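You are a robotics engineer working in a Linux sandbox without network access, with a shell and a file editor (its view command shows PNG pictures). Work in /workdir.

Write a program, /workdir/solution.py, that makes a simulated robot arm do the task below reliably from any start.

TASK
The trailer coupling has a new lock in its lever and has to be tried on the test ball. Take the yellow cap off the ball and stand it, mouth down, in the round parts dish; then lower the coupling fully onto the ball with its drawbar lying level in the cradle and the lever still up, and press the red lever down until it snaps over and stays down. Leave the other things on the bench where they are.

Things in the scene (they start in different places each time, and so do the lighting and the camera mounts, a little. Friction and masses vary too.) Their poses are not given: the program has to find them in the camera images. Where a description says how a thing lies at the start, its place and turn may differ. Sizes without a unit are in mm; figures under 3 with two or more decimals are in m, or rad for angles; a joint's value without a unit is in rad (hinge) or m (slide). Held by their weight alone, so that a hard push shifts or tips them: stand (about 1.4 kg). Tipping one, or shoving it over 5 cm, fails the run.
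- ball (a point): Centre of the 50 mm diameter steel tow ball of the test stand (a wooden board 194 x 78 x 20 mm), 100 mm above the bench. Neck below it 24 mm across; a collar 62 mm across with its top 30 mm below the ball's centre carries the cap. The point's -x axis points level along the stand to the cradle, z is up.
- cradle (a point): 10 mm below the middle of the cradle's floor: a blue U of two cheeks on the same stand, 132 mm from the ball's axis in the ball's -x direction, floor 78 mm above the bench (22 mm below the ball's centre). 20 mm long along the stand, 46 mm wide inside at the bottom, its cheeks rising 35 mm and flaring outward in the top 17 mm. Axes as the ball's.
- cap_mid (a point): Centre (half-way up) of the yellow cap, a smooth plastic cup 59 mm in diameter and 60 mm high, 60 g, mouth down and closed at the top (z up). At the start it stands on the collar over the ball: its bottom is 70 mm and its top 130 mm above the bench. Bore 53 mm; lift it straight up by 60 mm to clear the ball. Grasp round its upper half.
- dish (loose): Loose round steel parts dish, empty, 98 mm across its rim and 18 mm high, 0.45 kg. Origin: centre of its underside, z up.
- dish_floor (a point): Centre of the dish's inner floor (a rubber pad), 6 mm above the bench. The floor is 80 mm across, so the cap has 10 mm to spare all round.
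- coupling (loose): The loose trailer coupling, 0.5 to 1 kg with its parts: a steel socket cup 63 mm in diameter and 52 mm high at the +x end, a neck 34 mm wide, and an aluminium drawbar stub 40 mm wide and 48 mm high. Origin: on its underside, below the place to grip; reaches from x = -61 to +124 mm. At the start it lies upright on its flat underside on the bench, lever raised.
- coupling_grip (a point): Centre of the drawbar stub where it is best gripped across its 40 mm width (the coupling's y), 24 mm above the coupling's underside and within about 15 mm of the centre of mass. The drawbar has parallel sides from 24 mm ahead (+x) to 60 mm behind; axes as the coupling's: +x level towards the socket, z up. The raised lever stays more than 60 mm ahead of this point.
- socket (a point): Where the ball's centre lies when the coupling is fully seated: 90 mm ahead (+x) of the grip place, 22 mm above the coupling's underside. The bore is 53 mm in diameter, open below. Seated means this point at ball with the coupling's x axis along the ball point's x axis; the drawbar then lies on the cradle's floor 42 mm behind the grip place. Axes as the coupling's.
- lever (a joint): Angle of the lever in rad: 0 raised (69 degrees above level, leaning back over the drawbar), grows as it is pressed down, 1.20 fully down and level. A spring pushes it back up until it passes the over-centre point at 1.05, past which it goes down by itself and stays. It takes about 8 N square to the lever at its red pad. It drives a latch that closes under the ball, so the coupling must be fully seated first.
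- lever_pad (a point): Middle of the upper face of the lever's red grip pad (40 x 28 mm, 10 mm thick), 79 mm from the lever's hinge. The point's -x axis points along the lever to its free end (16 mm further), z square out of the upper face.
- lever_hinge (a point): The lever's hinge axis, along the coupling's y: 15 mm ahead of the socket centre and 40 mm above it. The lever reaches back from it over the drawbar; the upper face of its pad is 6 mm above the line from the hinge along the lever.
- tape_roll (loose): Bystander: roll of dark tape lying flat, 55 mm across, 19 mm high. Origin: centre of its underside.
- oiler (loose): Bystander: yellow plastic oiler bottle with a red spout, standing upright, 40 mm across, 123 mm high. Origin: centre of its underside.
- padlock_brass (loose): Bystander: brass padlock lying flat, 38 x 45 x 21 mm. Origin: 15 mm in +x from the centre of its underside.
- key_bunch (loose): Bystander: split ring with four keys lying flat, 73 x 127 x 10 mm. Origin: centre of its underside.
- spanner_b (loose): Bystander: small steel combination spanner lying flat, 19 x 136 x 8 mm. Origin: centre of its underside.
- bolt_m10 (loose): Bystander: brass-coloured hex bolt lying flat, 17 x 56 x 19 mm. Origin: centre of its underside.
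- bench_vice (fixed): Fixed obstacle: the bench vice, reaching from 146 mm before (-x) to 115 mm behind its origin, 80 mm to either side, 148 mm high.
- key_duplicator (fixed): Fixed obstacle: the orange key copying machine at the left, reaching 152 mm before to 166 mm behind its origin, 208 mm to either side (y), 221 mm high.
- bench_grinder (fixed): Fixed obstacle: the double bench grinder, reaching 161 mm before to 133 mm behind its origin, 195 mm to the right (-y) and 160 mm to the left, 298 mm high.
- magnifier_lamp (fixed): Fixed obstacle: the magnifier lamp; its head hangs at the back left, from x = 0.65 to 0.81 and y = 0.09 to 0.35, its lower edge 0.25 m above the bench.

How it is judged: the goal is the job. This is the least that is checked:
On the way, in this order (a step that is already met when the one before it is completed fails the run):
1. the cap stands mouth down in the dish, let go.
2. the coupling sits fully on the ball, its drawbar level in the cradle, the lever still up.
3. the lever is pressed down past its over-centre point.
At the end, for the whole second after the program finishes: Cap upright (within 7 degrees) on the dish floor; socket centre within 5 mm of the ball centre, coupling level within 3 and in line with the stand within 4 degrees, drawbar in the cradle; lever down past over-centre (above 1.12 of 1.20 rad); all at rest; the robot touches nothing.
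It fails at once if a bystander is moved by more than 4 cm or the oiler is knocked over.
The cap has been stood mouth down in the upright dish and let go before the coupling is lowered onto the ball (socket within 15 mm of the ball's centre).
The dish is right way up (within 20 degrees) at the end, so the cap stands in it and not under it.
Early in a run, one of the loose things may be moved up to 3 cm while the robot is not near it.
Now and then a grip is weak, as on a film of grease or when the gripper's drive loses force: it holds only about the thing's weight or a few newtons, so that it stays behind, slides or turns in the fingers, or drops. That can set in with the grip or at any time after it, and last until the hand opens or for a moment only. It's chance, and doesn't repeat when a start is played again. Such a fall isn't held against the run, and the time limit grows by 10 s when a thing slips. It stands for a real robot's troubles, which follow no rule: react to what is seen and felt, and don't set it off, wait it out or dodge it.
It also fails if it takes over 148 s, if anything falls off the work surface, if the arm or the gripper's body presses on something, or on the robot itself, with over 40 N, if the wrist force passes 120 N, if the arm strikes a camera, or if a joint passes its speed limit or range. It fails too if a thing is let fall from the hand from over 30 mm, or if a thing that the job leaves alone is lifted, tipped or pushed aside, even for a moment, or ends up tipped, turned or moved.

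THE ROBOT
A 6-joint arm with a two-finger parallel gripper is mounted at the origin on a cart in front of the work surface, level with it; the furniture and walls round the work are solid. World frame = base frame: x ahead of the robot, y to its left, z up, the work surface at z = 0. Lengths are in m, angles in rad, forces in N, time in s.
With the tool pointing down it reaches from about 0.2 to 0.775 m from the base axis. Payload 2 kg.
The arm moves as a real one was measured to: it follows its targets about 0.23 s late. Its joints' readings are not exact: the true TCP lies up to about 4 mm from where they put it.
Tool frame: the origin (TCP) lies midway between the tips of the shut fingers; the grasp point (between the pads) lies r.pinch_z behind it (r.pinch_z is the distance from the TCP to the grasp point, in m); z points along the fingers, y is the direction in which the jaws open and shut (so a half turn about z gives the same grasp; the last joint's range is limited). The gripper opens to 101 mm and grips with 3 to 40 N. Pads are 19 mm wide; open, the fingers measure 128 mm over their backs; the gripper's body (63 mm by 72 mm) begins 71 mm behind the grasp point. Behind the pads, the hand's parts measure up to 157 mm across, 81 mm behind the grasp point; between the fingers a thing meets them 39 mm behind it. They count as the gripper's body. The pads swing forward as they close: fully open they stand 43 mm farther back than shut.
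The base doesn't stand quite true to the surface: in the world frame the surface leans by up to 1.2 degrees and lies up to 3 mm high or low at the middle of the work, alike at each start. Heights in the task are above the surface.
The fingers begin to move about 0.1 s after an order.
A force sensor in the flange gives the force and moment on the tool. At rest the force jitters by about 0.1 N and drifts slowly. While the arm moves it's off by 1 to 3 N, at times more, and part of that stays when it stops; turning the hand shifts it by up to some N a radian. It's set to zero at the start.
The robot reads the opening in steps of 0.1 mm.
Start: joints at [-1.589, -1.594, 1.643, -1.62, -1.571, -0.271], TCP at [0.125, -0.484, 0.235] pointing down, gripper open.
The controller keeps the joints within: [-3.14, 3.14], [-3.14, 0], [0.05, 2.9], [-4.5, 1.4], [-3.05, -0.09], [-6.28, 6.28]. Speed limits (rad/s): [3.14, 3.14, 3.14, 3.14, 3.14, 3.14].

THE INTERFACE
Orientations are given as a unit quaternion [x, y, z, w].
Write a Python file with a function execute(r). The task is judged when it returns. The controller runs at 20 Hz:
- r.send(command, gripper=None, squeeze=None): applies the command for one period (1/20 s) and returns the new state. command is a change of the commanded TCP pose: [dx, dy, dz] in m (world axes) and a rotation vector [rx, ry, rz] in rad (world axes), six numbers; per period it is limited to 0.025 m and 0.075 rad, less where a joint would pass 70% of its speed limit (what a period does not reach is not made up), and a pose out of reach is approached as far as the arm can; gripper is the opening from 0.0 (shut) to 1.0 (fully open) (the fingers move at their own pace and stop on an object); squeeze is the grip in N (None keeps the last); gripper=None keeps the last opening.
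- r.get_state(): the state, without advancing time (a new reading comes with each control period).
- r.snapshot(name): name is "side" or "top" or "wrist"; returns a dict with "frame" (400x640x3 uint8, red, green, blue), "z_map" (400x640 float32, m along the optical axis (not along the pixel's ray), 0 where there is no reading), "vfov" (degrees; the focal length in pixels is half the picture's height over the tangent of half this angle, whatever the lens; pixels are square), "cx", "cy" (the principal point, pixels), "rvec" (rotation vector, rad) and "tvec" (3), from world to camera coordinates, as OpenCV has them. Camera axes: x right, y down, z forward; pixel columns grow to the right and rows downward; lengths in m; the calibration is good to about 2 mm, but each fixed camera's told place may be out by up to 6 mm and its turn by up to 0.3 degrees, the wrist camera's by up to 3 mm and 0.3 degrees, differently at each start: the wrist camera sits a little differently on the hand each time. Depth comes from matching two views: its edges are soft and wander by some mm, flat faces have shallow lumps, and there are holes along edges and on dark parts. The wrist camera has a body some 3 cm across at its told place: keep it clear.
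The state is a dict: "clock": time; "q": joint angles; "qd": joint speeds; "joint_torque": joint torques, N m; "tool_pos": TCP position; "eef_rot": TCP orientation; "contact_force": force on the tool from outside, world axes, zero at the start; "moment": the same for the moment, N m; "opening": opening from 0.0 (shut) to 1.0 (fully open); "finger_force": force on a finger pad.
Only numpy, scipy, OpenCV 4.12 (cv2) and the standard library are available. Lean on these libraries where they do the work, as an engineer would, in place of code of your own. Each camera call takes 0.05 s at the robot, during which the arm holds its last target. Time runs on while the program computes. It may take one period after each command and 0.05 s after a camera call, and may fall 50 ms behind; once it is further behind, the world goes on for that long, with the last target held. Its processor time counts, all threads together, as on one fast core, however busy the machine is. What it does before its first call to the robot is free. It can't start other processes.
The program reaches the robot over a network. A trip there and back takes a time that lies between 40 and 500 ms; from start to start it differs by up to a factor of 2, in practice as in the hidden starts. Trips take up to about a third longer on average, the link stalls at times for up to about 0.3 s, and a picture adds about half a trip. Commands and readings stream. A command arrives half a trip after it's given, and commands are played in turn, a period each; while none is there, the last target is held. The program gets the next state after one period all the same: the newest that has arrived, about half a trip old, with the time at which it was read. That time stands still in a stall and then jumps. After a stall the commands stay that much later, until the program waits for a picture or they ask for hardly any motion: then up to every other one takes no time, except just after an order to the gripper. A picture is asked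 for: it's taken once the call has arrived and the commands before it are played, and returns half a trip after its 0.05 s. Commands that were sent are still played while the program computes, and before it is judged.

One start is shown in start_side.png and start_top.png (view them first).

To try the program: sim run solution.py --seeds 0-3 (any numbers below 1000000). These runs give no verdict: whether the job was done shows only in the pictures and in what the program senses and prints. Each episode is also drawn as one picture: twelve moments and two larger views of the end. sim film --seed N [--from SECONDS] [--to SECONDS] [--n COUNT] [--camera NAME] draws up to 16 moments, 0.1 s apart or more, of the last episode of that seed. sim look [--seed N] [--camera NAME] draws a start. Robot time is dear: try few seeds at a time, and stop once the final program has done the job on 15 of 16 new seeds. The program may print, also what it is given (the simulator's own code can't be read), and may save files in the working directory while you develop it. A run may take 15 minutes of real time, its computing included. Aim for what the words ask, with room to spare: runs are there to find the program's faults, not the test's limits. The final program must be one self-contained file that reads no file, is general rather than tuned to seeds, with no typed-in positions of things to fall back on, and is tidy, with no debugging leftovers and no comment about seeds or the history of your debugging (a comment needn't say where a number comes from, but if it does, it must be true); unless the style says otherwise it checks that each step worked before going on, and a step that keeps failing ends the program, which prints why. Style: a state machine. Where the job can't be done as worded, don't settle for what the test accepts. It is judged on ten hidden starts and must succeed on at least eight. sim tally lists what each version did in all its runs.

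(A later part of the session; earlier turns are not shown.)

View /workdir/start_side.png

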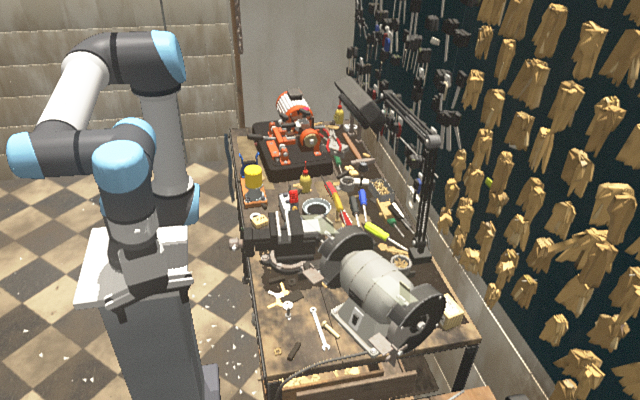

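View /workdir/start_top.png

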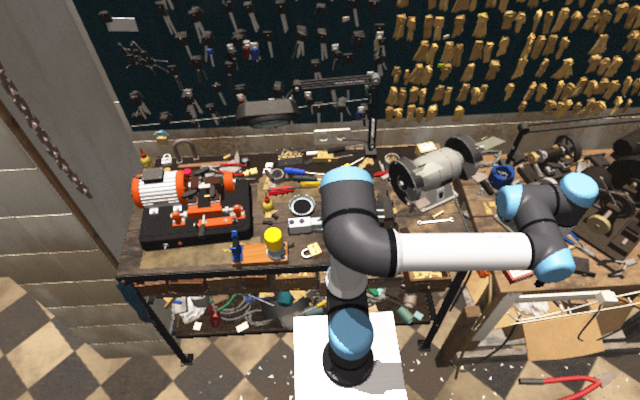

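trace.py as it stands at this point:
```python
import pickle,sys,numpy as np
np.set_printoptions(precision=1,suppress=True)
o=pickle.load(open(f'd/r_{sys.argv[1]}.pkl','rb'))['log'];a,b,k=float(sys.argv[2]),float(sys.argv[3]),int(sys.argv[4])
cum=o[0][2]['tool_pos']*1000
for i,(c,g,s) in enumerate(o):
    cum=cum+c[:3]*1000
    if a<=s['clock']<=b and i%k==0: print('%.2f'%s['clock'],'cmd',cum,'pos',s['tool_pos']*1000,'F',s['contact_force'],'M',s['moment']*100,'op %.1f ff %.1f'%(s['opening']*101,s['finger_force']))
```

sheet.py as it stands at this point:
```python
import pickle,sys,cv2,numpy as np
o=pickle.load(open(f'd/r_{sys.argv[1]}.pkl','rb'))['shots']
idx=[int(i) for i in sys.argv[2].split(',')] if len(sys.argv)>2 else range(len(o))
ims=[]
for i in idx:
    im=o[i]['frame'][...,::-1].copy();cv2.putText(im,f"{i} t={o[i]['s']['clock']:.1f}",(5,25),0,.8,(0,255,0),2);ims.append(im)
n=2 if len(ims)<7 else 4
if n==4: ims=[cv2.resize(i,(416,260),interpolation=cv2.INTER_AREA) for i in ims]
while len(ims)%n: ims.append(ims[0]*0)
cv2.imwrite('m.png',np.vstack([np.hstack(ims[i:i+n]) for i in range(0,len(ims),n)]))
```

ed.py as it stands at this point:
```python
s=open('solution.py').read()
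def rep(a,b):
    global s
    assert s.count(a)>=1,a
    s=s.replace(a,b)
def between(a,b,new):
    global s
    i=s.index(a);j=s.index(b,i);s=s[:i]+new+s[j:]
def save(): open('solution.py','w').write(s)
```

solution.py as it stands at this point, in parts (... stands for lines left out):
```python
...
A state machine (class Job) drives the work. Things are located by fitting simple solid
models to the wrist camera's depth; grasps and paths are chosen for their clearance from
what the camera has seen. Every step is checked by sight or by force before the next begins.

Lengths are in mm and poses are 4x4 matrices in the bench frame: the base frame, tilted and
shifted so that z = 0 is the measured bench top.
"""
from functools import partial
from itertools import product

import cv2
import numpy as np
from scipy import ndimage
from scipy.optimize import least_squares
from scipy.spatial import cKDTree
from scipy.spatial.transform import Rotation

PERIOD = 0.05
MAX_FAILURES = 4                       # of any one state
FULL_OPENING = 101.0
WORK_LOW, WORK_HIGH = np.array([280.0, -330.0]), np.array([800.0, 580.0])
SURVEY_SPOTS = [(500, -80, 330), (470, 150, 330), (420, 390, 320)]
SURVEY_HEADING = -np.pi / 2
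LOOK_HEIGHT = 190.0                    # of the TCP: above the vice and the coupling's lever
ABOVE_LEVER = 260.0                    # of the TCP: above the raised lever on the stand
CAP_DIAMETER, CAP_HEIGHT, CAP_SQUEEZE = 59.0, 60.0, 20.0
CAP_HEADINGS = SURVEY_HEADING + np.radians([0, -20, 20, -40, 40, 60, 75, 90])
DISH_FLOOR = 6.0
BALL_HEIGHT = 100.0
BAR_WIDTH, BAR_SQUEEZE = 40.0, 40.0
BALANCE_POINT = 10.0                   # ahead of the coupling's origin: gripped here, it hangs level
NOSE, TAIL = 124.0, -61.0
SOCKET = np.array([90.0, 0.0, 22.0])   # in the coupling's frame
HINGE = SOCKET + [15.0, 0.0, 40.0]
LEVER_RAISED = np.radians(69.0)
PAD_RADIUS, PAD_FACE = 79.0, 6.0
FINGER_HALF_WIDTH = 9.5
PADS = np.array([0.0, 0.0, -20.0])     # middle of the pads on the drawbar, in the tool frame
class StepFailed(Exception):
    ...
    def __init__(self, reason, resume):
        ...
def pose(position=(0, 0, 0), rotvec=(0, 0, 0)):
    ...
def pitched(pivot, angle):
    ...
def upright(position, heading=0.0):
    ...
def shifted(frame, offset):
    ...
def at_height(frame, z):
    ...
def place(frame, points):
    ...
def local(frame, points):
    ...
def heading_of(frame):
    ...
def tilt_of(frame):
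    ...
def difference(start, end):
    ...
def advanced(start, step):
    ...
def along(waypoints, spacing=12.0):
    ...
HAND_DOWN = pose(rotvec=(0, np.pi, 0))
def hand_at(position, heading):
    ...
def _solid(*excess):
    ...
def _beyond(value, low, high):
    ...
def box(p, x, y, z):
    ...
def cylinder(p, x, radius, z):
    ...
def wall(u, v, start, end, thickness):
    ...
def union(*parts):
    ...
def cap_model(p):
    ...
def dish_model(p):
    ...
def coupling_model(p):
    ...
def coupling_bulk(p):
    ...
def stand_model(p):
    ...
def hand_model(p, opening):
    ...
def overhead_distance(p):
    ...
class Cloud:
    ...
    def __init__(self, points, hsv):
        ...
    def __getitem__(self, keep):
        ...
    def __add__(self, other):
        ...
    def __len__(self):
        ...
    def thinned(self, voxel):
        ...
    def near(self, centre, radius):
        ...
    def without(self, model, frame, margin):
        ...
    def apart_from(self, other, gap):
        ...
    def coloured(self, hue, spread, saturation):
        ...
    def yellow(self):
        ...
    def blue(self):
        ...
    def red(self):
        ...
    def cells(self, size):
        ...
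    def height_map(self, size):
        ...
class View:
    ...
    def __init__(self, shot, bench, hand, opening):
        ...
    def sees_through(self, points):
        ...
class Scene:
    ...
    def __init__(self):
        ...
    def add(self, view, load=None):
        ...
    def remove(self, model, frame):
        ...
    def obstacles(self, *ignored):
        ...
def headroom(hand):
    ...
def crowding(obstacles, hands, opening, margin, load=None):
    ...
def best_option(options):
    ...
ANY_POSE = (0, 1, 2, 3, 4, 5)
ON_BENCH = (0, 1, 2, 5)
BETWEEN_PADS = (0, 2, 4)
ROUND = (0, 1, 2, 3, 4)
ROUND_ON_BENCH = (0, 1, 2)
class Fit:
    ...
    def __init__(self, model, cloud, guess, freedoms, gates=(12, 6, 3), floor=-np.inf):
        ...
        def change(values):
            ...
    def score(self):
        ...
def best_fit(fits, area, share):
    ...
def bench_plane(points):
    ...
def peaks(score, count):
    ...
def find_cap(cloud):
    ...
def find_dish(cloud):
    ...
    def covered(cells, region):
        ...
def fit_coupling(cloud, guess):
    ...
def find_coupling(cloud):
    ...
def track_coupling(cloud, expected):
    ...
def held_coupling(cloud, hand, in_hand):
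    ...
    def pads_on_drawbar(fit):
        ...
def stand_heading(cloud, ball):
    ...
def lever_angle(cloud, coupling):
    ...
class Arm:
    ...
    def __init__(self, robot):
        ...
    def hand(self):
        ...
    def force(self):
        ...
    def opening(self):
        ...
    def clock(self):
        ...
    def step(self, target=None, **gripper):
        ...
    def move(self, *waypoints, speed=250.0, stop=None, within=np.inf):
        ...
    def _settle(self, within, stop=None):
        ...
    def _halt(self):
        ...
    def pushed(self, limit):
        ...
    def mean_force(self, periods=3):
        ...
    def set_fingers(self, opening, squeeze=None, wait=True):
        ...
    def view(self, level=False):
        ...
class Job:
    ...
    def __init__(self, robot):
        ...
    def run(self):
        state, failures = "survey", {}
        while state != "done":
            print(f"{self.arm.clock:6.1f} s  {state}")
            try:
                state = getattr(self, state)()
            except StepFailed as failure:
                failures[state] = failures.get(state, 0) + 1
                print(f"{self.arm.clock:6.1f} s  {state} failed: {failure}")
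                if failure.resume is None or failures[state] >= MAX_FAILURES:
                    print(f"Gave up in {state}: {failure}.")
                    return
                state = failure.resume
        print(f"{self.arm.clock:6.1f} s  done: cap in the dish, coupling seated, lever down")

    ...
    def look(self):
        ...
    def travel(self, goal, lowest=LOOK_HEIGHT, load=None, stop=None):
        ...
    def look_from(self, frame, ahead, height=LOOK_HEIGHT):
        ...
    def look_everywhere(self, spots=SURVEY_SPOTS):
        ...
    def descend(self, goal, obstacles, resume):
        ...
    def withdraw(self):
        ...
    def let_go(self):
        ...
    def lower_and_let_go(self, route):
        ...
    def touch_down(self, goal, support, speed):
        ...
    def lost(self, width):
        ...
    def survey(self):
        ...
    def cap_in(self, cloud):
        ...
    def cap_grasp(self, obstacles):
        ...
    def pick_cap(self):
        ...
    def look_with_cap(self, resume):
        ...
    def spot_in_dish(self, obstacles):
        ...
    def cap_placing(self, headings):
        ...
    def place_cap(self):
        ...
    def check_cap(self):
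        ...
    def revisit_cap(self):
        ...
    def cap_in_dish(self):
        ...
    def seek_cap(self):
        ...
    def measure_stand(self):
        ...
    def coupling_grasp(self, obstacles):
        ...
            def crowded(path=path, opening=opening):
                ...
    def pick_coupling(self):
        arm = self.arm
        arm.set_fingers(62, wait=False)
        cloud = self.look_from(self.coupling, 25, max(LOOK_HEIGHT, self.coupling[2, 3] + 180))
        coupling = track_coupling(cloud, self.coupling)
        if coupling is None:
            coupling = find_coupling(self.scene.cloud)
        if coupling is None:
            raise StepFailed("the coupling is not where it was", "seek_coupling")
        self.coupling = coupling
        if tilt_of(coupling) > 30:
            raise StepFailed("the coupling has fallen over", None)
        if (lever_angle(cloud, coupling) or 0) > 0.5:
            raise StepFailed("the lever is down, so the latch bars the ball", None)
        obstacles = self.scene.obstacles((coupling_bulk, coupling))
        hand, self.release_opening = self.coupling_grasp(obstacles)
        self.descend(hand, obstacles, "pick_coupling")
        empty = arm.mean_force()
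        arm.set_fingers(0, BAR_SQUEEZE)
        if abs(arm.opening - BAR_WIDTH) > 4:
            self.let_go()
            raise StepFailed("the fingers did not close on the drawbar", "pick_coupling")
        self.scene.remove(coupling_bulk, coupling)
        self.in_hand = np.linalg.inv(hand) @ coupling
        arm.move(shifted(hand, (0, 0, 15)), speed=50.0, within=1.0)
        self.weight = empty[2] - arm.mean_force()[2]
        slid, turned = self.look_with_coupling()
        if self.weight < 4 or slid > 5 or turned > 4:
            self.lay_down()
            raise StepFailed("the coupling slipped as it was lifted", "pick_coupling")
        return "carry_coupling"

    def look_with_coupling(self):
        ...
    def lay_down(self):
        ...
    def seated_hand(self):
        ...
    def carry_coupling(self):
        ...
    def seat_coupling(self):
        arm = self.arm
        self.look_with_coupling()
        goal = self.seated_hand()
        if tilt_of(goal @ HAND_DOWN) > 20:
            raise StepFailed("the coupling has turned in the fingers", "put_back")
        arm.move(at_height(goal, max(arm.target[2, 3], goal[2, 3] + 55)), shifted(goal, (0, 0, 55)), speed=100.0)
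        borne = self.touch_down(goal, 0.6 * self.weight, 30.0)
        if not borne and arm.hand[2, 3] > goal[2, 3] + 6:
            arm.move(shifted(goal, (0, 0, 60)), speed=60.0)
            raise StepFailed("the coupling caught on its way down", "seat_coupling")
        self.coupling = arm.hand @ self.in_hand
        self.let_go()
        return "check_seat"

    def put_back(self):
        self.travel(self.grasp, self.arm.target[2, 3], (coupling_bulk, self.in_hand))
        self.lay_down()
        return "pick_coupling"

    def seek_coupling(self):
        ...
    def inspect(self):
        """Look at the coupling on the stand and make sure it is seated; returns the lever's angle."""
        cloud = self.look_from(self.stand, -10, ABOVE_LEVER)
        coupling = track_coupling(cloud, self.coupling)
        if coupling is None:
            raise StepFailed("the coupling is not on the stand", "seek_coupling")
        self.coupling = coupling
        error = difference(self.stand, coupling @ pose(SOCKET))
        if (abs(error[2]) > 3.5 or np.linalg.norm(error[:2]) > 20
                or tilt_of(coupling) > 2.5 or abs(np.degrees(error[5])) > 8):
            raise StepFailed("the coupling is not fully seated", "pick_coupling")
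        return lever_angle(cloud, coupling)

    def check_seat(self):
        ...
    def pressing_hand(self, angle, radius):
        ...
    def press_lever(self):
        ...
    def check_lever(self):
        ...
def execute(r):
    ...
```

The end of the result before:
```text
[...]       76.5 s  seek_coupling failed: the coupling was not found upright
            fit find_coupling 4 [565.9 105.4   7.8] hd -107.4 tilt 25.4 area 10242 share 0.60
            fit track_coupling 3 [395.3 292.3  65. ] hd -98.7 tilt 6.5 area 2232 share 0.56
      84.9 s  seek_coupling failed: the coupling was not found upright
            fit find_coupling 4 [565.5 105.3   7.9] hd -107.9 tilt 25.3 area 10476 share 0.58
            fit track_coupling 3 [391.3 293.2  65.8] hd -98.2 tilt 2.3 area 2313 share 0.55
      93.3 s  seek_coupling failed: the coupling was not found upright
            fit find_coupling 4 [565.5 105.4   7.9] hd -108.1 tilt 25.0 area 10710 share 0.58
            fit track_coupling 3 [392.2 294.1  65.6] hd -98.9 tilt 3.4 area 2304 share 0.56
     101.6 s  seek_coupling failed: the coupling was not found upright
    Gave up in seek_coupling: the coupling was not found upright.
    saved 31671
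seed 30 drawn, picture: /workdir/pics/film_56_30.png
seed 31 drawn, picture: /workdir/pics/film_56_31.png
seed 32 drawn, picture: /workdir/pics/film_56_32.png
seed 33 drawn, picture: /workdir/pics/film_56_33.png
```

```bash
cd /workdir; python3 trace.py 36830 41 44.5 3 | cut -c1-7,32-140; echo; python3 trace.py 36830 51.5 54 4 | cut -c1-7,32-140; echo;  python3 trace.py 34005 49 52 4 | cut -c1-7,32-140; echo; python3 trace.py 31671 40 43 4 | cut -c1-7,32-140; echo; python3 trace.py 31671 49.5 52 4 | cut -c1-7,32-140; python3 sheet.py 36830 15,16; cp m.png m2.png; python3 sheet.py 31671 15,16;  python3 -c "
import cv2,numpy as np
cv2.imwrite('m.png',np.vstack([cv2.imread(f) for f in ('m2.png','m.png')]))"
```

View /workdir/m.png

```text
41.09 cos [454.2 145.2  18.1] F [ 1.3 -2.2  0. ] M [2.3 3.6 7.6] op 62.0 ff 0.0
41.24 cos [454.2 145.2  18.1] F [ 1.1 -2.4  0. ] M [3.  2.4 9.6] op 62.0 ff 0.0
41.37 cos [454.2 145.2  18.1] F [ 1.5 -2.4 -0.1] M [1.7 2.2 8.6] op 51.6 ff 0.0
41.51 cos [454.7 145.2  18.4] F [ 1.5 -2.7  4.4] M [ -6.2 -10.6   7.3] op 39.1 ff 38.6
41.68 cos [454.7 145.2  18.4] F [ 1.8 -2.5  4.9] M [ 3.9 -5.7  9.6] op 39.1 ff 38.7
41.83 cos [454.7 145.2  18.4] F [ 1.3 -2.6  4.2] M [  2.3 -17.    6.3] op 39.3 ff 38.7
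41.96 cos [454.7 145.2  18.4] F [ 1.3 -2.5  4.2] M [  2.6 -18.    5.5] op 39.3 ff 38.7
42.12 cos [454.7 145.2  18.4] F [ 1.4 -2.4  4.4] M [  2.4 -18.8   5.5] op 39.3 ff 38.7
42.27 cos [454.7 145.2  18.4] F [ 1.5 -2.6  4.5] M [  1.9 -20.6   5.5] op 39.3 ff 38.7
42.42 cos [453.9 145.2  19.8] F [ 1.3 -1.5 -5.5] M [ -2.9 -15.9   7.2] op 39.1 ff 38.2
42.57 cos [453.9 145.2  24.4] F [ 2.4 -2.2 -4.7] M [-0.2 -7.5  6.5] op 39.0 ff 38.2
42.73 cos [453.8 145.2  29.9] F [ 0.3 -1.4 -4.3] M [2.9 9.1 6.7] op 38.7 ff 38.2
42.88 cos [453.8 145.2  32. ] F [ 0.5 -2.1 -5. ] M [2.7 0.4 5.5] op 38.6 ff 38.2
42.98 cos [453.8 145.2  32.4] F [ 1.2 -2.1 -5.1] M [ 2.2 -3.3  7.6] op 38.6 ff 38.2
43.95 cos [453.8 145.2  32.8] F [ 1.3 -1.9 -5. ] M [  0.3 -13.5   6.5] op 38.6 ff 38.2
44.12 cos [453.8 145.2  32.8] F [ 1.3 -2.2 -5.2] M [  1.3 -13.7   6.6] op 38.6 ff 38.2
44.28 cos [453.8 145.2  32.8] F [ 1.2 -1.8 -4.8] M [  1.4 -14.3   6.1] op 38.6 ff 38.2
44.42 cos [453.8 145.2  32.9] F [ 0.9 -2.1 -5. ] M [-0.9 -9.6  6. ] op 38.6 ff 38.2

51.60 cos [452.9 145.2  18.1] F [ 1.  -2.   0.1] M [3.  1.5 6.4] op 54.9 ff 0.0
51.80 cos [453.4 145.1  18.5] F [ 1.3 -2.7  5.6] M [ 2.6 -5.6  8.7] op 39.3 ff 38.5
51.95 cos [453.4 145.2  18.5] F [ 1.7 -2.4  4.8] M [  3.1 -23.4   2.3] op 39.3 ff 38.5
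52.20 cos [453.3 145.2  18.4] F [ 1.9 -2.3  3.8] M [  4.5 -30.7   2.7] op 39.3 ff 34.2
52.41 cos [453.3 145.1  18.4] F [ 1.9 -2.3  3.7] M [  4.3 -32.1   3. ] op 39.3 ff 34.2
52.58 cos [453.3 145.2  18.4] F [ 2.  -2.2  3.7] M [  4.1 -31.7   1.7] op 39.3 ff 34.2
52.73 cos [452.8 145.1  19.9] F [ 1.8 -2.1 -2.1] M [ -2.8 -22.2   7. ] op 39.3 ff 32.1
53.02 cos [452.7 145.2  29.6] F [ 1.2 -1.6 -2.7] M [2.1 4.8 7.2] op 39.0 ff 32.3
53.21 cos [452.7 145.2  32.3] F [ 1.2 -2.  -2.5] M [ 1.6 -4.3  6.7] op 38.8 ff 32.3

49.19 cos [513.9 127.7  12.6] F [-2.9 -2.7  2.4] M [-14.8  39.8  -4.3] op 39.7 ff 22.2
49.36 cos [513.9 127.7  12.5] F [-3.2 -2.8  2.6] M [-14.1  41.5  -4.3] op 39.7 ff 20.8
49.52 cos [513.9 127.7  12.5] F [-3.1 -2.7  2.7] M [-14.2  40.8  -5.6] op 39.7 ff 20.8
49.81 cos [513.9 127.7  12.5] F [-3.2 -2.7  2.6] M [-14.9  40.6  -5.4] op 39.7 ff 20.8
50.01 cos [513.9 127.7  12.5] F [-3.  -3.   2.7] M [-15.3  42.8  -5.2] op 39.7 ff 20.8
50.14 cos [513.8 127.7  12.6] F [-2.4 -3.   0.3] M [-13.6  12.4  -5.6] op 39.7 ff 20.7
50.39 cos [513.6 127.7  17.4] F [-1.5 -2.  -2.2] M [-2.2 -2.5 -3.9] op 39.7 ff 19.8
50.58 cos [513.6 127.8  24. ] F [-2.  -2.7 -1.9] M [-1.6  1.  -5. ] op 39.5 ff 19.8
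50.82 cos [513.6 127.8  26.9] F [-1.6 -2.7 -2.1] M [  3.1 -16.2  -4.6] op 39.4 ff 19.8
51.86 cos [513.6 127.8  27.4] F [-1.3 -2.7 -2.2] M [  3.6 -23.3  -4.1] op 39.4 ff 19.9

40.21 cos [501.2  92.7  12.4] F [ 0.6 -1.8 -0. ] M [-0.9  1.3 -2. ] op 62.0 ff 0.0
40.40 cos [501.2  92.7  12.4] F [ 0.7 -1.6 -0.3] M [-0.9 -1.1 -0.6] op 59.0 ff 0.0
40.62 cos [501.6  92.6  12.8] F [ 1.5 -1.8  4.1] M [  0.1 -12.3  -2.2] op 39.4 ff 38.8
40.81 cos [501.5  92.6  12.7] F [ 2.  -1.9  1.8] M [ -2.  -47.4  -5.3] op 39.7 ff 24.0
40.97 cos [501.5  92.6  12.6] F [ 2.2 -1.9  2.2] M [ -0.2 -42.6  -5.4] op 39.7 ff 22.3
41.22 cos [501.5  92.6  12.6] F [ 2.  -2.   2.2] M [ -0.9 -41.5  -5.1] op 39.7 ff 22.3
41.38 cos [501.5  92.6  12.6] F [ 2.1 -1.7  1.9] M [  0.4 -41.7  -5.3] op 39.7 ff 22.3
41.62 cos [501.1  92.6  14.2] F [ 2.3 -1.7 -1.9] M [ -8.9 -40.3  -1.9] op 39.7 ff 20.7
41.82 cos [501.1  92.7  21.6] F [ 0.8 -2.1 -1. ] M [ -4.6 -19.6  -1.5] op 39.5 ff 21.2
42.00 cos [501.1  92.7  25.9] F [ 1.7 -1.6 -1.9] M [ -5.  -24.6  -2.2] op 39.4 ff 21.2
42.18 cos [501.   92.7  27. ] F [ 1.7 -2.3 -2.3] M [ -6.1 -32.9  -2.2] op 39.4 ff 21.2

49.57 cos [501.   92.9  12.6] F [ 0.5 -2.4  0.2] M [-0.5  0.4 -2. ] op 62.0 ff 0.0
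49.83 cos [501.   92.9  12.4] F [ 0.2 -1.5  0.3] M [-0.7 -0.5 -1.4] op 62.0 ff 0.0
50.01 cos [501.   92.9  12.4] F [ 0.6 -1.9 -0.2] M [-0.5  0.  -0.6] op 53.8 ff 0.0
50.23 cos [501.2  92.8  12.7] F [ 0.9 -2.1  3.3] M [-3.6 -0.8 -1.1] op 39.4 ff 38.7
50.42 cos [501.2  92.8  12.7] F [ 1.  -1.9  3.2] M [-5.5 -3.9  0.9] op 39.4 ff 38.6
50.62 cos [501.2  92.8  12.7] F [ 0.9 -1.7  3.6] M [-4.5 -4.   1.6] op 39.4 ff 38.6
50.80 cos [501.2  92.8  12.7] F [ 1.  -1.9  3.1] M [-4.7 -4.5  0.4] op 39.4 ff 38.6
51.02 cos [500.6  92.9  15.2] F [ 0.6 -2.4 -5.2] M [ -6.4 -21.5  -0.5] op 39.3 ff 38.3
51.22 cos [500.6  92.9  22.6] F [ 0.7 -2.1 -4.6] M [-1.8  1.7 -1.8] op 39.0 ff 38.2
51.42 cos [500.5  93.   26.2] F [ 0.9 -2.4 -5.2] M [-2.1 -9.9 -1. ] op 38.8 ff 38.2
51.62 cos [500.5  92.9  26.9] F [ 1.2 -2.2 -5.3] M [ -3.8 -19.2  -1.3] op 38.8 ff 38.2
```

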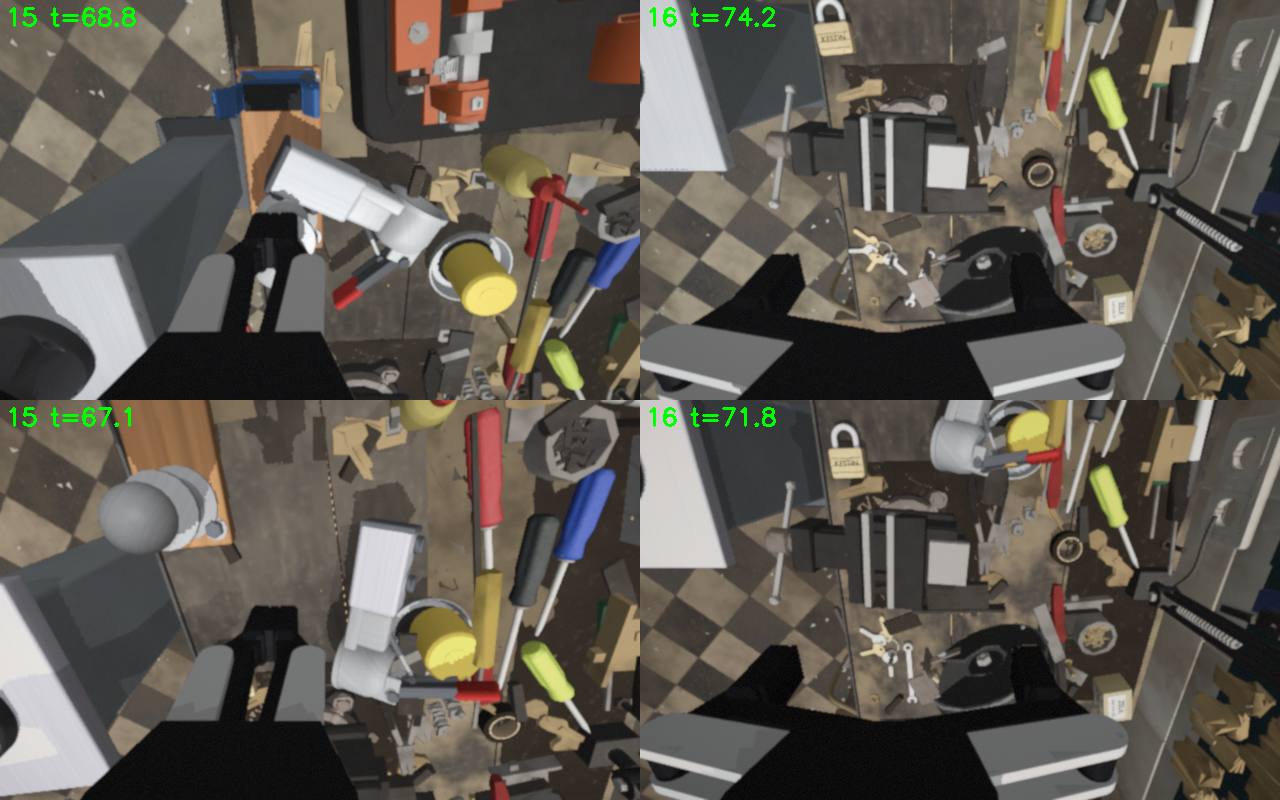

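```bash
cd /workdir; python3 - <<'E'
from ed import *
rep("MAX_FAILURES = 4 ","MAX_FAILURES = 6 ")
rep('''        state, failures = "survey", {}
''','''        state, failures = "survey", Counter()
''')
rep("failures[state] = failures.get(state, 0) + 1","failures[state] += 1")
rep("from functools","from collections import Counter\nfrom functools")
rep('''        self.lay_down()
        return "pick_coupling"''','''        self.lay_down()
        return "measure_stand"''')
rep('''            arm.move(shifted(goal, (0, 0, 60)), speed=60.0)
            raise StepFailed("the coupling caught on its way down", "seat_coupling")''','''            arm.move(shifted(goal, (0, 0, 75)), speed=60.0)
            slid, turned = self.look_with_coupling()
            raise StepFailed("the coupling caught on its way down", "seat_coupling" if slid + turned > 3 else "put_back")''')
rep('''        return lever_angle(cloud, coupling)''','''        self.stand = upright(place(coupling, SOCKET), heading_of(coupling))
        return lever_angle(cloud, coupling)''')
save()
E
sed -n '1,45p;255,345p' solution.py; echo ......; sed -n '/^class Job/,$p' solution.py | head -230
```

```bash
cd /workdir; sed -n '/^class Job/,$p' solution.py | tail -n +231; awk 'length>120{print FILENAME": "FNR": "length}' solution.py
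```

```text
"""Take the cap off the tow ball, seat the trailer coupling on it and press its lever down.

A state machine (class Job) drives the work. Things are located by fitting simple solid
models to the wrist camera's depth; grasps and paths are chosen for their clearance from
what the camera has seen. Every step is checked by sight or by force before the next begins.

Lengths are in mm and poses are 4x4 matrices in the bench frame: the base frame, tilted and
shifted so that z = 0 is the measured bench top.
"""
from collections import Counter
from functools import partial
from itertools import product

import cv2
import numpy as np
from scipy import ndimage
from scipy.optimize import least_squares
from scipy.spatial import cKDTree
from scipy.spatial.transform import Rotation

PERIOD = 0.05
MAX_FAILURES = 6                       # of any one state
FULL_OPENING = 101.0
WORK_LOW, WORK_HIGH = np.array([280.0, -330.0]), np.array([800.0, 580.0])
SURVEY_SPOTS = [(500, -80, 330), (470, 150, 330), (420, 390, 320)]
SURVEY_HEADING = -np.pi / 2
LOOK_HEIGHT = 190.0                    # of the TCP: above the vice and the coupling's lever
ABOVE_LEVER = 260.0                    # of the TCP: above the raised lever on the stand

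CAP_DIAMETER, CAP_HEIGHT, CAP_SQUEEZE = 59.0, 60.0, 20.0
CAP_HEADINGS = SURVEY_HEADING + np.radians([0, -20, 20, -40, 40, 60, 75, 90])
DISH_FLOOR = 6.0
BALL_HEIGHT = 100.0
BAR_WIDTH, BAR_SQUEEZE = 40.0, 40.0
BALANCE_POINT = 10.0                   # ahead of the coupling's origin: gripped here, it hangs level
NOSE, TAIL = 124.0, -61.0
SOCKET = np.array([90.0, 0.0, 22.0])   # in the coupling's frame
HINGE = SOCKET + [15.0, 0.0, 40.0]
LEVER_RAISED = np.radians(69.0)
PAD_RADIUS, PAD_FACE = 79.0, 6.0
FINGER_HALF_WIDTH = 9.5
PADS = np.array([0.0, 0.0, -20.0])     # middle of the pads on the drawbar, in the tool frame


class StepFailed(Exception):
        return self.coloured(110, 14, 90)

    def red(self):
        return self.coloured(0, 7, 100)

    def cells(self, size):
        return tuple(((self.points[:, :2] - WORK_LOW) / size).astype(int).T)

    def height_map(self, size):
        heights = np.zeros(((WORK_HIGH - WORK_LOW) / size).astype(int) + 1, np.float32)
        np.maximum.at(heights, self.cells(size), self.points[:, 2].astype(np.float32))
        return cv2.morphologyEx(heights, cv2.MORPH_CLOSE, np.ones((3, 3), np.uint8))


class View:
    """One wrist picture.

    `cloud` is what it shows of the work area, less the hand; `distant` leaves out all that is
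    near the hand as well, where stray readings of the fingers' edges lie.
    """

    def __init__(self, shot, bench, hand, opening):
        self.hand = hand
        self.depth = shot["z_map"] * 1000
        self.focal = self.depth.shape[0] / 2 / np.tan(np.radians(shot["vfov"]) / 2)
        self.centre = np.array([shot["cx"], shot["cy"]])
        to_camera = pose(1000 * np.ravel(shot["tvec"]), np.ravel(shot["rvec"]))
        self.camera = np.linalg.inv(to_camera @ bench)

        window = np.ones((3, 3), np.uint8)
        self.nearest = cv2.erode(np.where(self.depth > 0, self.depth, np.float32(1e4)), window)
        step = cv2.dilate(self.depth, window) - self.nearest
        rows, cols = np.nonzero((self.depth > 0) & (step < 0.03 * self.depth))
        z = self.depth[rows, cols]
        rays = np.c_[(np.c_[cols, rows] - self.centre) / self.focal, np.ones(len(z))]
        points = place(self.camera, rays * z[:, None])
        hsv = cv2.cvtColor(shot["frame"], cv2.COLOR_RGB2HSV)[rows, cols]
        inside = np.all((points[:, :2] > WORK_LOW) & (points[:, :2] < WORK_HIGH), axis=1)
        cloud = Cloud(points, hsv)[inside & (points[:, 2] > -25)].thinned(1.5)
        from_hand = hand_model(local(hand, cloud.points), opening)
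        self.cloud, self.distant = cloud[from_hand > 4], cloud[from_hand > 30]

    def sees_through(self, points):
        """Which of the points lie in space that this picture shows to be empty."""
        p = local(self.camera, points)
        z = np.maximum(p[:, 2], 1)
        col, row = np.rint(p[:, :2] / z[:, None] * self.focal + self.centre).astype(int).T
        rows, cols = self.depth.shape
        shown = (col >= 0) & (col < cols) & (row >= 0) & (row < rows)
        beyond = self.nearest[row.clip(0, rows - 1), col.clip(0, cols - 1)]
        return shown & (beyond > z + 5) & (beyond < 1e4)


class Scene:
    """What has been seen so far; a new view erases whatever it sees through."""

    def __init__(self):
        self.cloud = Cloud(np.empty((0, 3)), np.empty((0, 3), np.uint8))

    def add(self, view, load=None):
        cloud = view.distant.without(*load, 20) if load else view.distant
        kept = self.cloud[~view.sees_through(self.cloud.points)]
        self.cloud = (cloud[cloud.points[:, 2] > 3] + kept).thinned(2.5)

    def remove(self, model, frame):
        self.cloud = self.cloud.without(model, frame, 9)

    def obstacles(self, *ignored):
        """Points that stand above the bench, except those of the (model, pose) pairs given."""
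        cloud = self.cloud[self.cloud.points[:, 2] > 10]
        for model, frame in ignored:
            cloud = cloud.without(model, frame, 9)
        _, voxel, count = np.unique(np.floor(cloud.points / 8).astype(np.int64) @ [1 << 24, 1 << 12, 1],
                                    return_inverse=True, return_counts=True)
        return cloud[count[voxel] > 2].thinned(5).points


def headroom(hand):
    """Gap between the wrist or its camera and the lamp or the back wall."""
    centres = place(hand, [(0, 0, -130), (0, 0, -230), (0, 0, -300), (0, 0, -370), (94, 24, -173)])
    return (overhead_distance(centres) - [36, 42, 42, 42, 20]).min()


def crowding(obstacles, hands, opening, margin, load=None):
    """By how much a path falls short of the wanted margin, summed over the hand's two sides,
    its load (model, pose in the hand) and the wrist, which has to keep out of the lamp."""
    least = np.full(4, float(margin))
    for hand in hands:
        offset = obstacles - hand[:3, 3]
        reach = 150 + 300 * np.hypot(hand[0, 2], hand[1, 2])
        nearby = (offset[:, 0] ** 2 + offset[:, 1] ** 2 < reach ** 2) & (offset[:, 2] > -140)
......
class Job:
    """The state machine. Each state is a method that returns the name of the next state."""

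    def __init__(self, robot):
        self.arm = Arm(robot)
        self.scene = Scene()
        self.cap = self.dish = self.stand = self.coupling = None   # poses, as last seen
        self.other_yellow = None                                   # yellow things that are not the cap
        self.grasp = None                                          # hand pose at the last grasp
        self.in_hand = None                                        # pose of the load in the tool frame
        self.release_opening = None
        self.jaw_centre = 0.0                                      # tool y at which the camera sees mid-jaw
        self.locked = False                                        # the lever has been seen to stay down
        self.weight = None                                         # of the coupling, in N

    def run(self):
        state, failures = "survey", Counter()
        while state != "done":
            print(f"{self.arm.clock:6.1f} s  {state}")
            try:
                state = getattr(self, state)()
            except StepFailed as failure:
                failures[state] += 1
                print(f"{self.arm.clock:6.1f} s  {state} failed: {failure}")
                if failure.resume is None or failures[state] >= MAX_FAILURES:
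                    print(f"Gave up in {state}: {failure}.")
                    return
                state = failure.resume
        print(f"{self.arm.clock:6.1f} s  done: cap in the dish, coupling seated, lever down")

    # ------------------------------------------------------------------ shared moves

    def look(self):
        view = self.arm.view()
        self.scene.add(view)
        return view.cloud

    def travel(self, goal, lowest=LOOK_HEIGHT, load=None, stop=None):
        """Rise and cross over at the lowest height that is clear.

        An empty hand goes on to the goal; with a load it ends above the goal, having arrived.
        """
        arm, obstacles = self.arm, self.scene.obstacles()
        start, opening = arm.target, arm.opening
        if headroom(at_height(goal, lowest)) < -25:
            raise StepFailed("the place is too near the lamp or the wall", None)
        options = []
        for rise in range(0, 130, 10):
            crossing = [at_height(start, lowest + rise), at_height(goal, lowest + rise)]
            options.append((rise / 15, partial(crowding, obstacles, along(crossing, 20), opening, 16, load), crossing))
        first, second = best_option(options)
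        if first[2, 3] > start[2, 3] + 1 and not arm.move(first, stop=stop):
            return False
        if load:
            return arm.move(second, speed=300.0, stop=stop, within=1.5)
        return arm.move(at_height(second, max(second[2, 3], min(start[2, 3], goal[2, 3]))), goal, speed=300.0)

    def look_from(self, frame, ahead, height=LOOK_HEIGHT):
        """Look from over a point `ahead` along the frame's heading, the camera behind it."""
        heading = heading_of(frame)
        spot = place(upright(frame[:3, 3], heading), (ahead, 0, 0))
        self.travel(hand_at((*spot[:2], height), heading), lowest=height)
        return self.look()

    def look_everywhere(self, spots=SURVEY_SPOTS):
        arm, height = self.arm, SURVEY_SPOTS[0][2]
        if arm.target[2, 3] < height - 50:
            # Back off towards the base on the way up, to stay clear of the lamp.
            back = min(0.0, SURVEY_SPOTS[0][0] - arm.target[0, 3])
            arm.move(at_height(shifted(arm.target, (back, 0, 0)), height))
        for spot in spots:
            arm.move(hand_at(spot, SURVEY_HEADING), speed=350.0)
            self.look()

    def descend(self, goal, obstacles, resume):
        """Lower the open hand to a grasp: the last stretch slowly, and all of it if room is short."""
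        arm = self.arm
        shortfall = crowding(obstacles, along([goal, at_height(goal, arm.target[2, 3])]), self.release_opening, 2)
        if shortfall > 20:
            raise StepFailed("there is no room for the hand", None)
        arm.set_fingers(self.release_opening, wait=False)
        route = at_height(goal, arm.target[2, 3]), shifted(goal, (0, 0, 40)), goal
        speeds = (100, 40, 20) if shortfall else (100, 150, 55)
        if not arm.move(*route, speed=speeds, stop=arm.pushed(15), within=1.5):
            self.withdraw()
            raise StepFailed("the hand met something on its way down", resume)
        self.grasp = goal

    def withdraw(self):
        """Go straight up, and bring a leaning hand upright."""
        arm = self.arm
        raised = at_height(arm.target, max(LOOK_HEIGHT, arm.target[2, 3]))
        arm.move(raised, hand_at(raised[:3, 3], heading_of(raised @ HAND_DOWN)))

    def let_go(self):
        self.arm.set_fingers(self.release_opening)
        self.in_hand = None
        self.withdraw()

    def lower_and_let_go(self, route):
        """Go down to the first pose of a route, follow it gently, and open the hand."""
        arm = self.arm
        above = shifted(route[0], (0, 0, np.clip(arm.target[2, 3] - route[0][2, 3], 0, 20)))
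        arm.move(at_height(above, arm.target[2, 3]), above, *route,
                 speed=[80, 80] + [30] * len(route), stop=arm.pushed(25), within=1.0)
        self.let_go()

    def touch_down(self, goal, support, speed):
        """Lower the load to about `goal`, until `support` N of it is borne. Says if that came about."""
        arm = self.arm
        free = arm.mean_force()
        if not arm.move(shifted(goal, (0, 0, 0.7)), speed=speed, stop=arm.pushed(support + 12), within=0.3):
            return False
        for _ in range(8):
            if arm.mean_force(2)[2] - free[2] > support:
                return True
            arm.move(shifted(arm.target, (0, 0, -1)), within=0.3)
        return False

    def lost(self, width):
        """A stop condition: the fingers are no longer held apart by the load."""
        return lambda: self.arm.opening < width - 8

    # ------------------------------------------------------------------ survey

    def survey(self):
        arm = self.arm
        first = hand_at(SURVEY_SPOTS[0], SURVEY_HEADING)
        raised = at_height(advanced(arm.target, 0.35 * difference(arm.target, first)), first[2, 3] + 20)
        arm.move(raised, first, speed=350.0)
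        self.scene = Scene()
        self.scene.add(arm.view(level=True))
        self.look_everywhere(SURVEY_SPOTS[1:])
        cloud = self.scene.cloud
        self.cap, self.dish, self.coupling = find_cap(cloud), find_dish(cloud), find_coupling(cloud)
        for name in ("cap", "dish", "coupling"):
            if getattr(self, name) is None:
                raise StepFailed(f"the {name} was not found", "survey")
        self.other_yellow = cloud.yellow().without(cap_model, self.cap, 35)
        ball = np.r_[self.cap[:2, 3], BALL_HEIGHT]
        heading = stand_heading(cloud, ball)
        if heading is None:
            raise StepFailed("the cradle was not found", "survey")
        self.stand = upright(ball, heading)
        return "pick_cap"

    # ------------------------------------------------------------------ the cap

    def cap_in(self, cloud):
        return find_cap(cloud.yellow().apart_from(self.other_yellow, 5))

    def cap_grasp(self, obstacles):
        """Hand pose and opening with the most room round the cap."""
        options = []
        for heading, (narrow, opening) in product(CAP_HEADINGS, [(0, 82), (2, 74)]):
            hand = hand_at(self.cap[:3, 3] - [0, 0, 14], heading)
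            path = along([hand, at_height(hand, LOOK_HEIGHT)])
            options.append((3 * abs(heading - SURVEY_HEADING) + narrow,
                            partial(crowding, obstacles, path, opening, 16), (hand, opening)))
        return best_option(options)

    def pick_cap(self):
        arm = self.arm
        arm.set_fingers(82, wait=False)
        cloud = self.look_from(upright(self.cap[:3, 3], SURVEY_HEADING), 25)
        cap = self.cap_in(cloud.near(self.cap[:3, 3], 90))
        if cap is None:
            raise StepFailed("the cap is not where it was", "seek_cap")
        self.cap = cap
        if cap[2, 3] > BALL_HEIGHT - 10:
            self.stand[:2, 3] = cap[:2, 3]
        obstacles = self.scene.obstacles((cap_model, cap))
        hand, self.release_opening = self.cap_grasp(obstacles)
        self.descend(hand, obstacles, "pick_cap")
        arm.set_fingers(0, CAP_SQUEEZE)
        if abs(arm.opening - CAP_DIAMETER) > 6:
            self.let_go()
            raise StepFailed("the fingers did not close on the cap", "pick_cap")
        self.scene.remove(cap_model, cap)
        self.in_hand = taken = np.linalg.inv(hand) @ upright(cap[:3, 3])
        arm.move(shifted(hand, (0, 0, 75)), speed=100.0, stop=self.lost(CAP_DIAMETER), within=3)
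        self.look_with_cap("pick_cap")
        slid = self.in_hand[2, 3] - taken[2, 3]
        if slid > 8:
            self.lower_and_let_go([shifted(hand, (0, 0, slid + 1))])
            raise StepFailed("the cap slid in the fingers", "pick_cap")
        self.jaw_centre = np.clip(self.in_hand[1, 3], -4, 4)
        return "place_cap"

    def look_with_cap(self, resume):
        """Measure how the cap sits in the hand; returns what else is in the picture."""
        view = self.arm.view()
        expected = view.hand @ self.in_hand
        yellow = view.cloud.yellow().apart_from(self.other_yellow, 3)
        if self.lost(CAP_DIAMETER)():
            self.let_go()
            raise StepFailed("the cap slipped out of the hand", resume)
        fits = [Fit(cap_model, yellow, shifted(expected, (0, 0, -drop)), ROUND) for drop in (0, 15)]
        cap = best_fit(fits, 1200, 0.75)
        if cap is not None:
            self.in_hand = np.linalg.inv(view.hand) @ cap
        self.scene.add(view, (cap_model, view.hand @ self.in_hand))
        return view.distant

    def spot_in_dish(self, obstacles):
        """Where in the dish the cap is to stand: off centre if room is short on one side."""
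        later_grasp = place(self.coupling, [(0, -50, 0), (0, 50, 0)])
        overhang = np.vstack([obstacles[obstacles[:, 2] > 22], later_grasp])[:, :2]
        options = []
        for reach, bearing in [(0, 0), *product((3, 6.5), np.arange(12) * np.pi / 6)]:
            spot = place(self.dish, (reach * np.cos(bearing), reach * np.sin(bearing), DISH_FLOOR))
            gap = np.linalg.norm(overhang - spot[:2], axis=1).min(initial=100) - CAP_DIAMETER / 2
            options.append((reach / 3, partial(max, 0, 15 - gap), spot))
        return best_option(options)

    def cap_placing(self, headings):
        """Hand pose, heading and opening that set the held cap down in the dish.

        The hand leans to bring the cap upright as far as the room allows; a cap that is let go
        somewhat tilted drops onto its mouth.
        """
        obstacles = self.scene.obstacles((dish_model, self.dish))
        spot = self.spot_in_dish(obstacles)
        options = []
        for heading in headings:
            down = hand_at((0, 0, 0), heading)
            levelling = Rotation.align_vectors([[0, 0, 1]], [(down @ self.in_hand)[:3, 2]])[0].as_rotvec()
            skew = np.degrees(np.linalg.norm(levelling))
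            for lean in np.linspace(0, min(skew, 45), int(skew / 10) + 2) if skew > 3 else [0]:
                hand = pose(rotvec=levelling * lean / max(skew, 3)) @ down
```

```text
                tilt = skew - lean
                mouth = spot + [0, 0, CAP_DIAMETER / 2 * np.sin(np.radians(tilt))]
                hand = shifted(hand, mouth - place(hand @ self.in_hand, (0, 0, -CAP_HEIGHT / 2)))
                path = along([hand, at_height(hand, LOOK_HEIGHT)], 15)
                cost = 3 * abs(heading - SURVEY_HEADING) + tilt / 4 + 3 * max(0, tilt - 24)
                options += [(cost + narrow, partial(crowding, obstacles, path, opening, 16), (hand, heading, opening))
                            for narrow, opening in [(0, 74), (1.5, 68)]]
        return best_option(options)

    def place_cap(self):
        arm = self.arm
        goal, heading, self.release_opening = self.cap_placing(CAP_HEADINGS)
        if not self.travel(hand_at(goal[:3, 3], heading), 160, (cap_model, self.in_hand), self.lost(CAP_DIAMETER)):
            self.let_go()
            raise StepFailed("the cap dropped on the way", "seek_cap")
        dish = find_dish(self.look_with_cap("check_cap").near(self.dish[:3, 3], 110))
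        if dish is None:
            dish = find_dish(self.scene.cloud.near(self.dish[:3, 3], 110))
        if dish is None:
            raise StepFailed("the dish is not where it was", "place_cap")
        moved = np.linalg.norm(dish[:3, 3] - self.dish[:3, 3])
        self.dish = dish
        if moved > 12:
            return "place_cap"
        goal = self.cap_placing([heading])[0]
        arm.move(at_height(goal, arm.target[2, 3]), shifted(goal, (0, 0, 22)), speed=(60, 110), within=1.5)
        self.look_with_cap("check_cap")
        goal = self.cap_placing([heading])[0]
        if np.linalg.norm(difference(arm.target, goal)[:2]) > 2:
            arm.move(at_height(goal, arm.target[2, 3]), speed=60.0, within=2)
        self.touch_down(goal, 2.0, 35.0)
        self.let_go()
        return "check_cap"

    def check_cap(self):
        cloud = self.look()
        cap = self.cap_in(cloud.near(self.dish[:3, 3], 100))
        if cap is None:
            raise StepFailed("the cap is not at the dish", "seek_cap")
        self.cap = cap
        self.dish = Fit(dish_model, cloud.without(cap_model, cap, 4), self.dish, ROUND_ON_BENCH, (6, 3)).pose
        if not self.cap_in_dish():
            raise StepFailed("the cap does not stand on the dish's floor", "pick_cap")
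        return "done" if self.locked else "measure_stand"

    def revisit_cap(self):
        self.travel(hand_at((*self.dish[:2, 3], LOOK_HEIGHT), SURVEY_HEADING))
        return "check_cap"

    def cap_in_dish(self):
        x, y, z = local(self.dish, self.cap[:3, 3])
        return np.hypot(x, y) < 10.5 and abs(z - DISH_FLOOR - CAP_HEIGHT / 2) < 4 and tilt_of(self.cap) < 6

    def seek_cap(self):
        self.arm.set_fingers(FULL_OPENING, wait=False)
        self.look_everywhere()
        cap, dish = self.cap_in(self.scene.cloud), find_dish(self.scene.cloud)
        if cap is None:
            raise StepFailed("the cap was not found standing mouth down", "seek_cap")
        self.cap, self.dish = cap, self.dish if dish is None else dish
        return "revisit_cap" if self.cap_in_dish() else "pick_cap"

    # ------------------------------------------------------------------ the coupling

    def measure_stand(self):
        cloud = self.look_from(self.stand, -30).without(coupling_bulk, self.coupling, 4)
        heading = stand_heading(cloud, self.stand[:3, 3])
        guesses = [self.stand] + ([] if heading is None else [upright(self.stand[:3, 3], heading)])
        stand = best_fit([Fit(stand_model, cloud, guess, ON_BENCH) for guess in guesses], 6000, 0.6)
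        if stand is None:
            raise StepFailed("the stand was not recognised", "measure_stand")
        self.stand = stand
        return "pick_coupling"

    def coupling_grasp(self, obstacles):
        """Hand pose and opening for the drawbar, as near the balance point as the room allows."""
        options = []
        for ahead, height, lean, opening in product((0, 3, -6, -14), (33, 40, 44), (0, 8, -10), (62, 54)):
            grasp = pose((BALANCE_POINT + ahead, 0, height), (0, np.radians(lean), 0)) @ HAND_DOWN @ pose(-PADS)
            hand = self.coupling @ grasp
            path = along([hand, shifted(hand, (0, 0, 130))])

            def crowded(path=path, opening=opening):
                return crowding(obstacles, path, opening, 12) + crowding(obstacles, path[:1], BAR_WIDTH, 7)

            cost = abs(ahead) / 2 + (height - 33) / 5 + abs(lean) / 5 + (62 - opening) / 5
            options.append((cost, crowded, (hand @ pose((0, -self.jaw_centre, 0)), opening)))
        return best_option(options)

    def pick_coupling(self):
        arm = self.arm
        arm.set_fingers(62, wait=False)
        cloud = self.look_from(self.coupling, 25, max(LOOK_HEIGHT, self.coupling[2, 3] + 180))
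        coupling = track_coupling(cloud, self.coupling)
        if coupling is None:
            coupling = find_coupling(self.scene.cloud)
        if coupling is None:
            raise StepFailed("the coupling is not where it was", "seek_coupling")
        self.coupling = coupling
        if tilt_of(coupling) > 30:
            raise StepFailed("the coupling has fallen over", None)
        if (lever_angle(cloud, coupling) or 0) > 0.5:
            raise StepFailed("the lever is down, so the latch bars the ball", None)
        obstacles = self.scene.obstacles((coupling_bulk, coupling))
        hand, self.release_opening = self.coupling_grasp(obstacles)
        self.descend(hand, obstacles, "pick_coupling")
        empty = arm.mean_force()
        arm.set_fingers(0, BAR_SQUEEZE)
        if abs(arm.opening - BAR_WIDTH) > 4:
            self.let_go()
            raise StepFailed("the fingers did not close on the drawbar", "pick_coupling")
        self.scene.remove(coupling_bulk, coupling)
        self.in_hand = np.linalg.inv(hand) @ coupling
        arm.move(shifted(hand, (0, 0, 15)), speed=50.0, within=1.0)
        self.weight = empty[2] - arm.mean_force()[2]
        slid, turned = self.look_with_coupling()
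        if self.weight < 4 or slid > 5 or turned > 4:
            self.lay_down()
            raise StepFailed("the coupling slipped as it was lifted", "pick_coupling")
        return "carry_coupling"

    def look_with_coupling(self):
        """Measure how the coupling sits in the hand; returns how far it has slid and turned."""
        view = self.arm.view()
        if self.lost(BAR_WIDTH)():
            self.let_go()
            raise StepFailed("the coupling slipped out of the hand", "seek_coupling")
        coupling = held_coupling(view.cloud, view.hand, self.in_hand)
        if coupling is None:
            # Handle it as if it hung nose down, which needs the most room.
            self.in_hand = self.in_hand @ pitched(local(self.in_hand, PADS), np.radians(60))
            raise StepFailed("the coupling is not recognised in the hand", "put_back")
        before, self.in_hand = self.in_hand, np.linalg.inv(view.hand) @ coupling
        slid = np.linalg.norm(local(self.in_hand, PADS) - local(before, PADS))
        return slid, np.degrees(np.linalg.norm(difference(before, self.in_hand)[3:]))

    def lay_down(self):
        """Lay the coupling where it was taken from, rolling it level over its lowest end."""
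        pads = local(self.in_hand, PADS)
        pitch = difference(np.eye(4), np.linalg.inv(self.coupling) @ self.grasp @ self.in_hand)[4]
        end = (NOSE if pitch > 0 else TAIL, 0, 0)
        route = []
        for angle in np.linspace(pitch, 0, 6):
            spot = place(self.coupling @ pitched(end, angle), pads) + [0, 0, 1]
            route.append(shifted(self.grasp, spot - place(self.grasp, PADS)))
        self.lower_and_let_go(route)

    def seated_hand(self):
        return self.stand @ pose(-SOCKET) @ np.linalg.inv(self.in_hand)

    def carry_coupling(self):
        arm = self.arm
        load = (coupling_bulk, self.in_hand)
        hover = shifted(self.seated_hand(), (0, 0, 64))
        obstacles = self.scene.obstacles()
        options = []
        for reach, bearing in [(0, 0), *product((15, 30), np.arange(8) * np.pi / 4)]:
            start = shifted(arm.target, (reach * np.cos(bearing), reach * np.sin(bearing), 15))
            rise = [start, at_height(start, max(hover[2, 3], start[2, 3]))]
            path = along([arm.target, start, shifted(rise[1], (0, 0, 45))])[1:]
            options.append((reach / 7, partial(crowding, obstacles, path, BAR_WIDTH, 14, load), rise))
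        lost, snagged = self.lost(BAR_WIDTH), arm.pushed(18)
        carried = (arm.move(*best_option(options), speed=(80, 150), stop=lambda: lost() or snagged())
                   and self.travel(hover, hover[2, 3], load, lambda: lost() or snagged()))
        if not carried:
            self.look_with_coupling()
            raise StepFailed("the coupling met something on the way", "put_back")
        return "seat_coupling"

    def seat_coupling(self):
        arm = self.arm
        self.look_with_coupling()
        goal = self.seated_hand()
        if tilt_of(goal @ HAND_DOWN) > 20:
            raise StepFailed("the coupling has turned in the fingers", "put_back")
        arm.move(at_height(goal, max(arm.target[2, 3], goal[2, 3] + 55)), shifted(goal, (0, 0, 55)), speed=100.0)
        borne = self.touch_down(goal, 0.6 * self.weight, 30.0)
        if not borne and arm.hand[2, 3] > goal[2, 3] + 6:
            arm.move(shifted(goal, (0, 0, 75)), speed=60.0)
            slid, turned = self.look_with_coupling()
            raise StepFailed("the coupling caught on its way down", "seat_coupling" if slid + turned > 3 else "put_back")
        self.coupling = arm.hand @ self.in_hand
        self.let_go()
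        return "check_seat"

    def put_back(self):
        self.travel(self.grasp, self.arm.target[2, 3], (coupling_bulk, self.in_hand))
        self.lay_down()
        return "measure_stand"

    def seek_coupling(self):
        self.arm.set_fingers(FULL_OPENING, wait=False)
        self.look_everywhere()
        coupling = find_coupling(self.scene.cloud)
        if coupling is None:
            coupling = track_coupling(self.scene.cloud, self.stand @ pose(-SOCKET))
        if coupling is None:
            raise StepFailed("the coupling was not found upright", "seek_coupling")
        self.coupling = coupling
        return "check_seat" if coupling[2, 3] > 50 else "measure_stand"

    def inspect(self):
        """Look at the coupling on the stand and make sure it is seated; returns the lever's angle."""
        cloud = self.look_from(self.stand, -10, ABOVE_LEVER)
        coupling = track_coupling(cloud, self.coupling)
        if coupling is None:
            raise StepFailed("the coupling is not on the stand", "seek_coupling")
        self.coupling = coupling
        error = difference(self.stand, coupling @ pose(SOCKET))
        if (abs(error[2]) > 3.5 or np.linalg.norm(error[:2]) > 20
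                or tilt_of(coupling) > 2.5 or abs(np.degrees(error[5])) > 8):
            raise StepFailed("the coupling is not fully seated", "pick_coupling")
        self.stand = upright(place(coupling, SOCKET), heading_of(coupling))
        return lever_angle(cloud, coupling)

    def check_seat(self):
        angle = self.inspect()
        if angle is None:
            raise StepFailed("the lever's pad is not in sight", "check_seat")
        return "press_lever"

    # ------------------------------------------------------------------ the lever

    def pressing_hand(self, angle, radius):
        """Hand pose whose shut fingertips have their rear edge on the pad of a lever at `angle`."""
        lever = self.coupling @ pose(HINGE, (0, LEVER_RAISED - angle, 0))
        heading = heading_of(self.coupling)
        edge = upright(place(lever, (-radius, 0, PAD_FACE)), heading)
        return edge @ pose((FINGER_HALF_WIDTH, 0, 0)) @ HAND_DOWN

    def press_lever(self):
        arm = self.arm
        # The fingertips drift towards the hinge, so that friction holds the stand down.
        angles = np.linspace(-0.15, 1.14, 20)
        arc = [self.pressing_hand(*point) for point in zip(angles, np.linspace(85, 76, len(angles)))]
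        arm.set_fingers(0, BAR_SQUEEZE, wait=False)
        arm.move(at_height(arc[0], arm.target[2, 3]), speed=60.0)
        stop = arm.pushed(25)
        pressed = arm.move(arc[0], speed=80.0, stop=stop, within=2) and arm.move(*arc[1:], speed=35.0, stop=stop, within=3)
        if not pressed:
            reached = np.argmin([np.linalg.norm(difference(arm.target, point)) for point in arc])
            arm.move(*arc[reached::-1], speed=60.0, within=3)
        arm.move(at_height(arm.target, ABOVE_LEVER), speed=120.0)
        return "check_lever"

    def check_lever(self):
        angle = self.inspect()
        if angle is None:
            raise StepFailed("the lever's pad is not in sight", "check_lever")
        if angle < 1.12:
            raise StepFailed("the lever did not stay down", "press_lever")
        self.locked = True
        return "revisit_cap"


def execute(r):
    Job(r).run()
solution.py: 1057: 121
solution.py: 1115: 123
```

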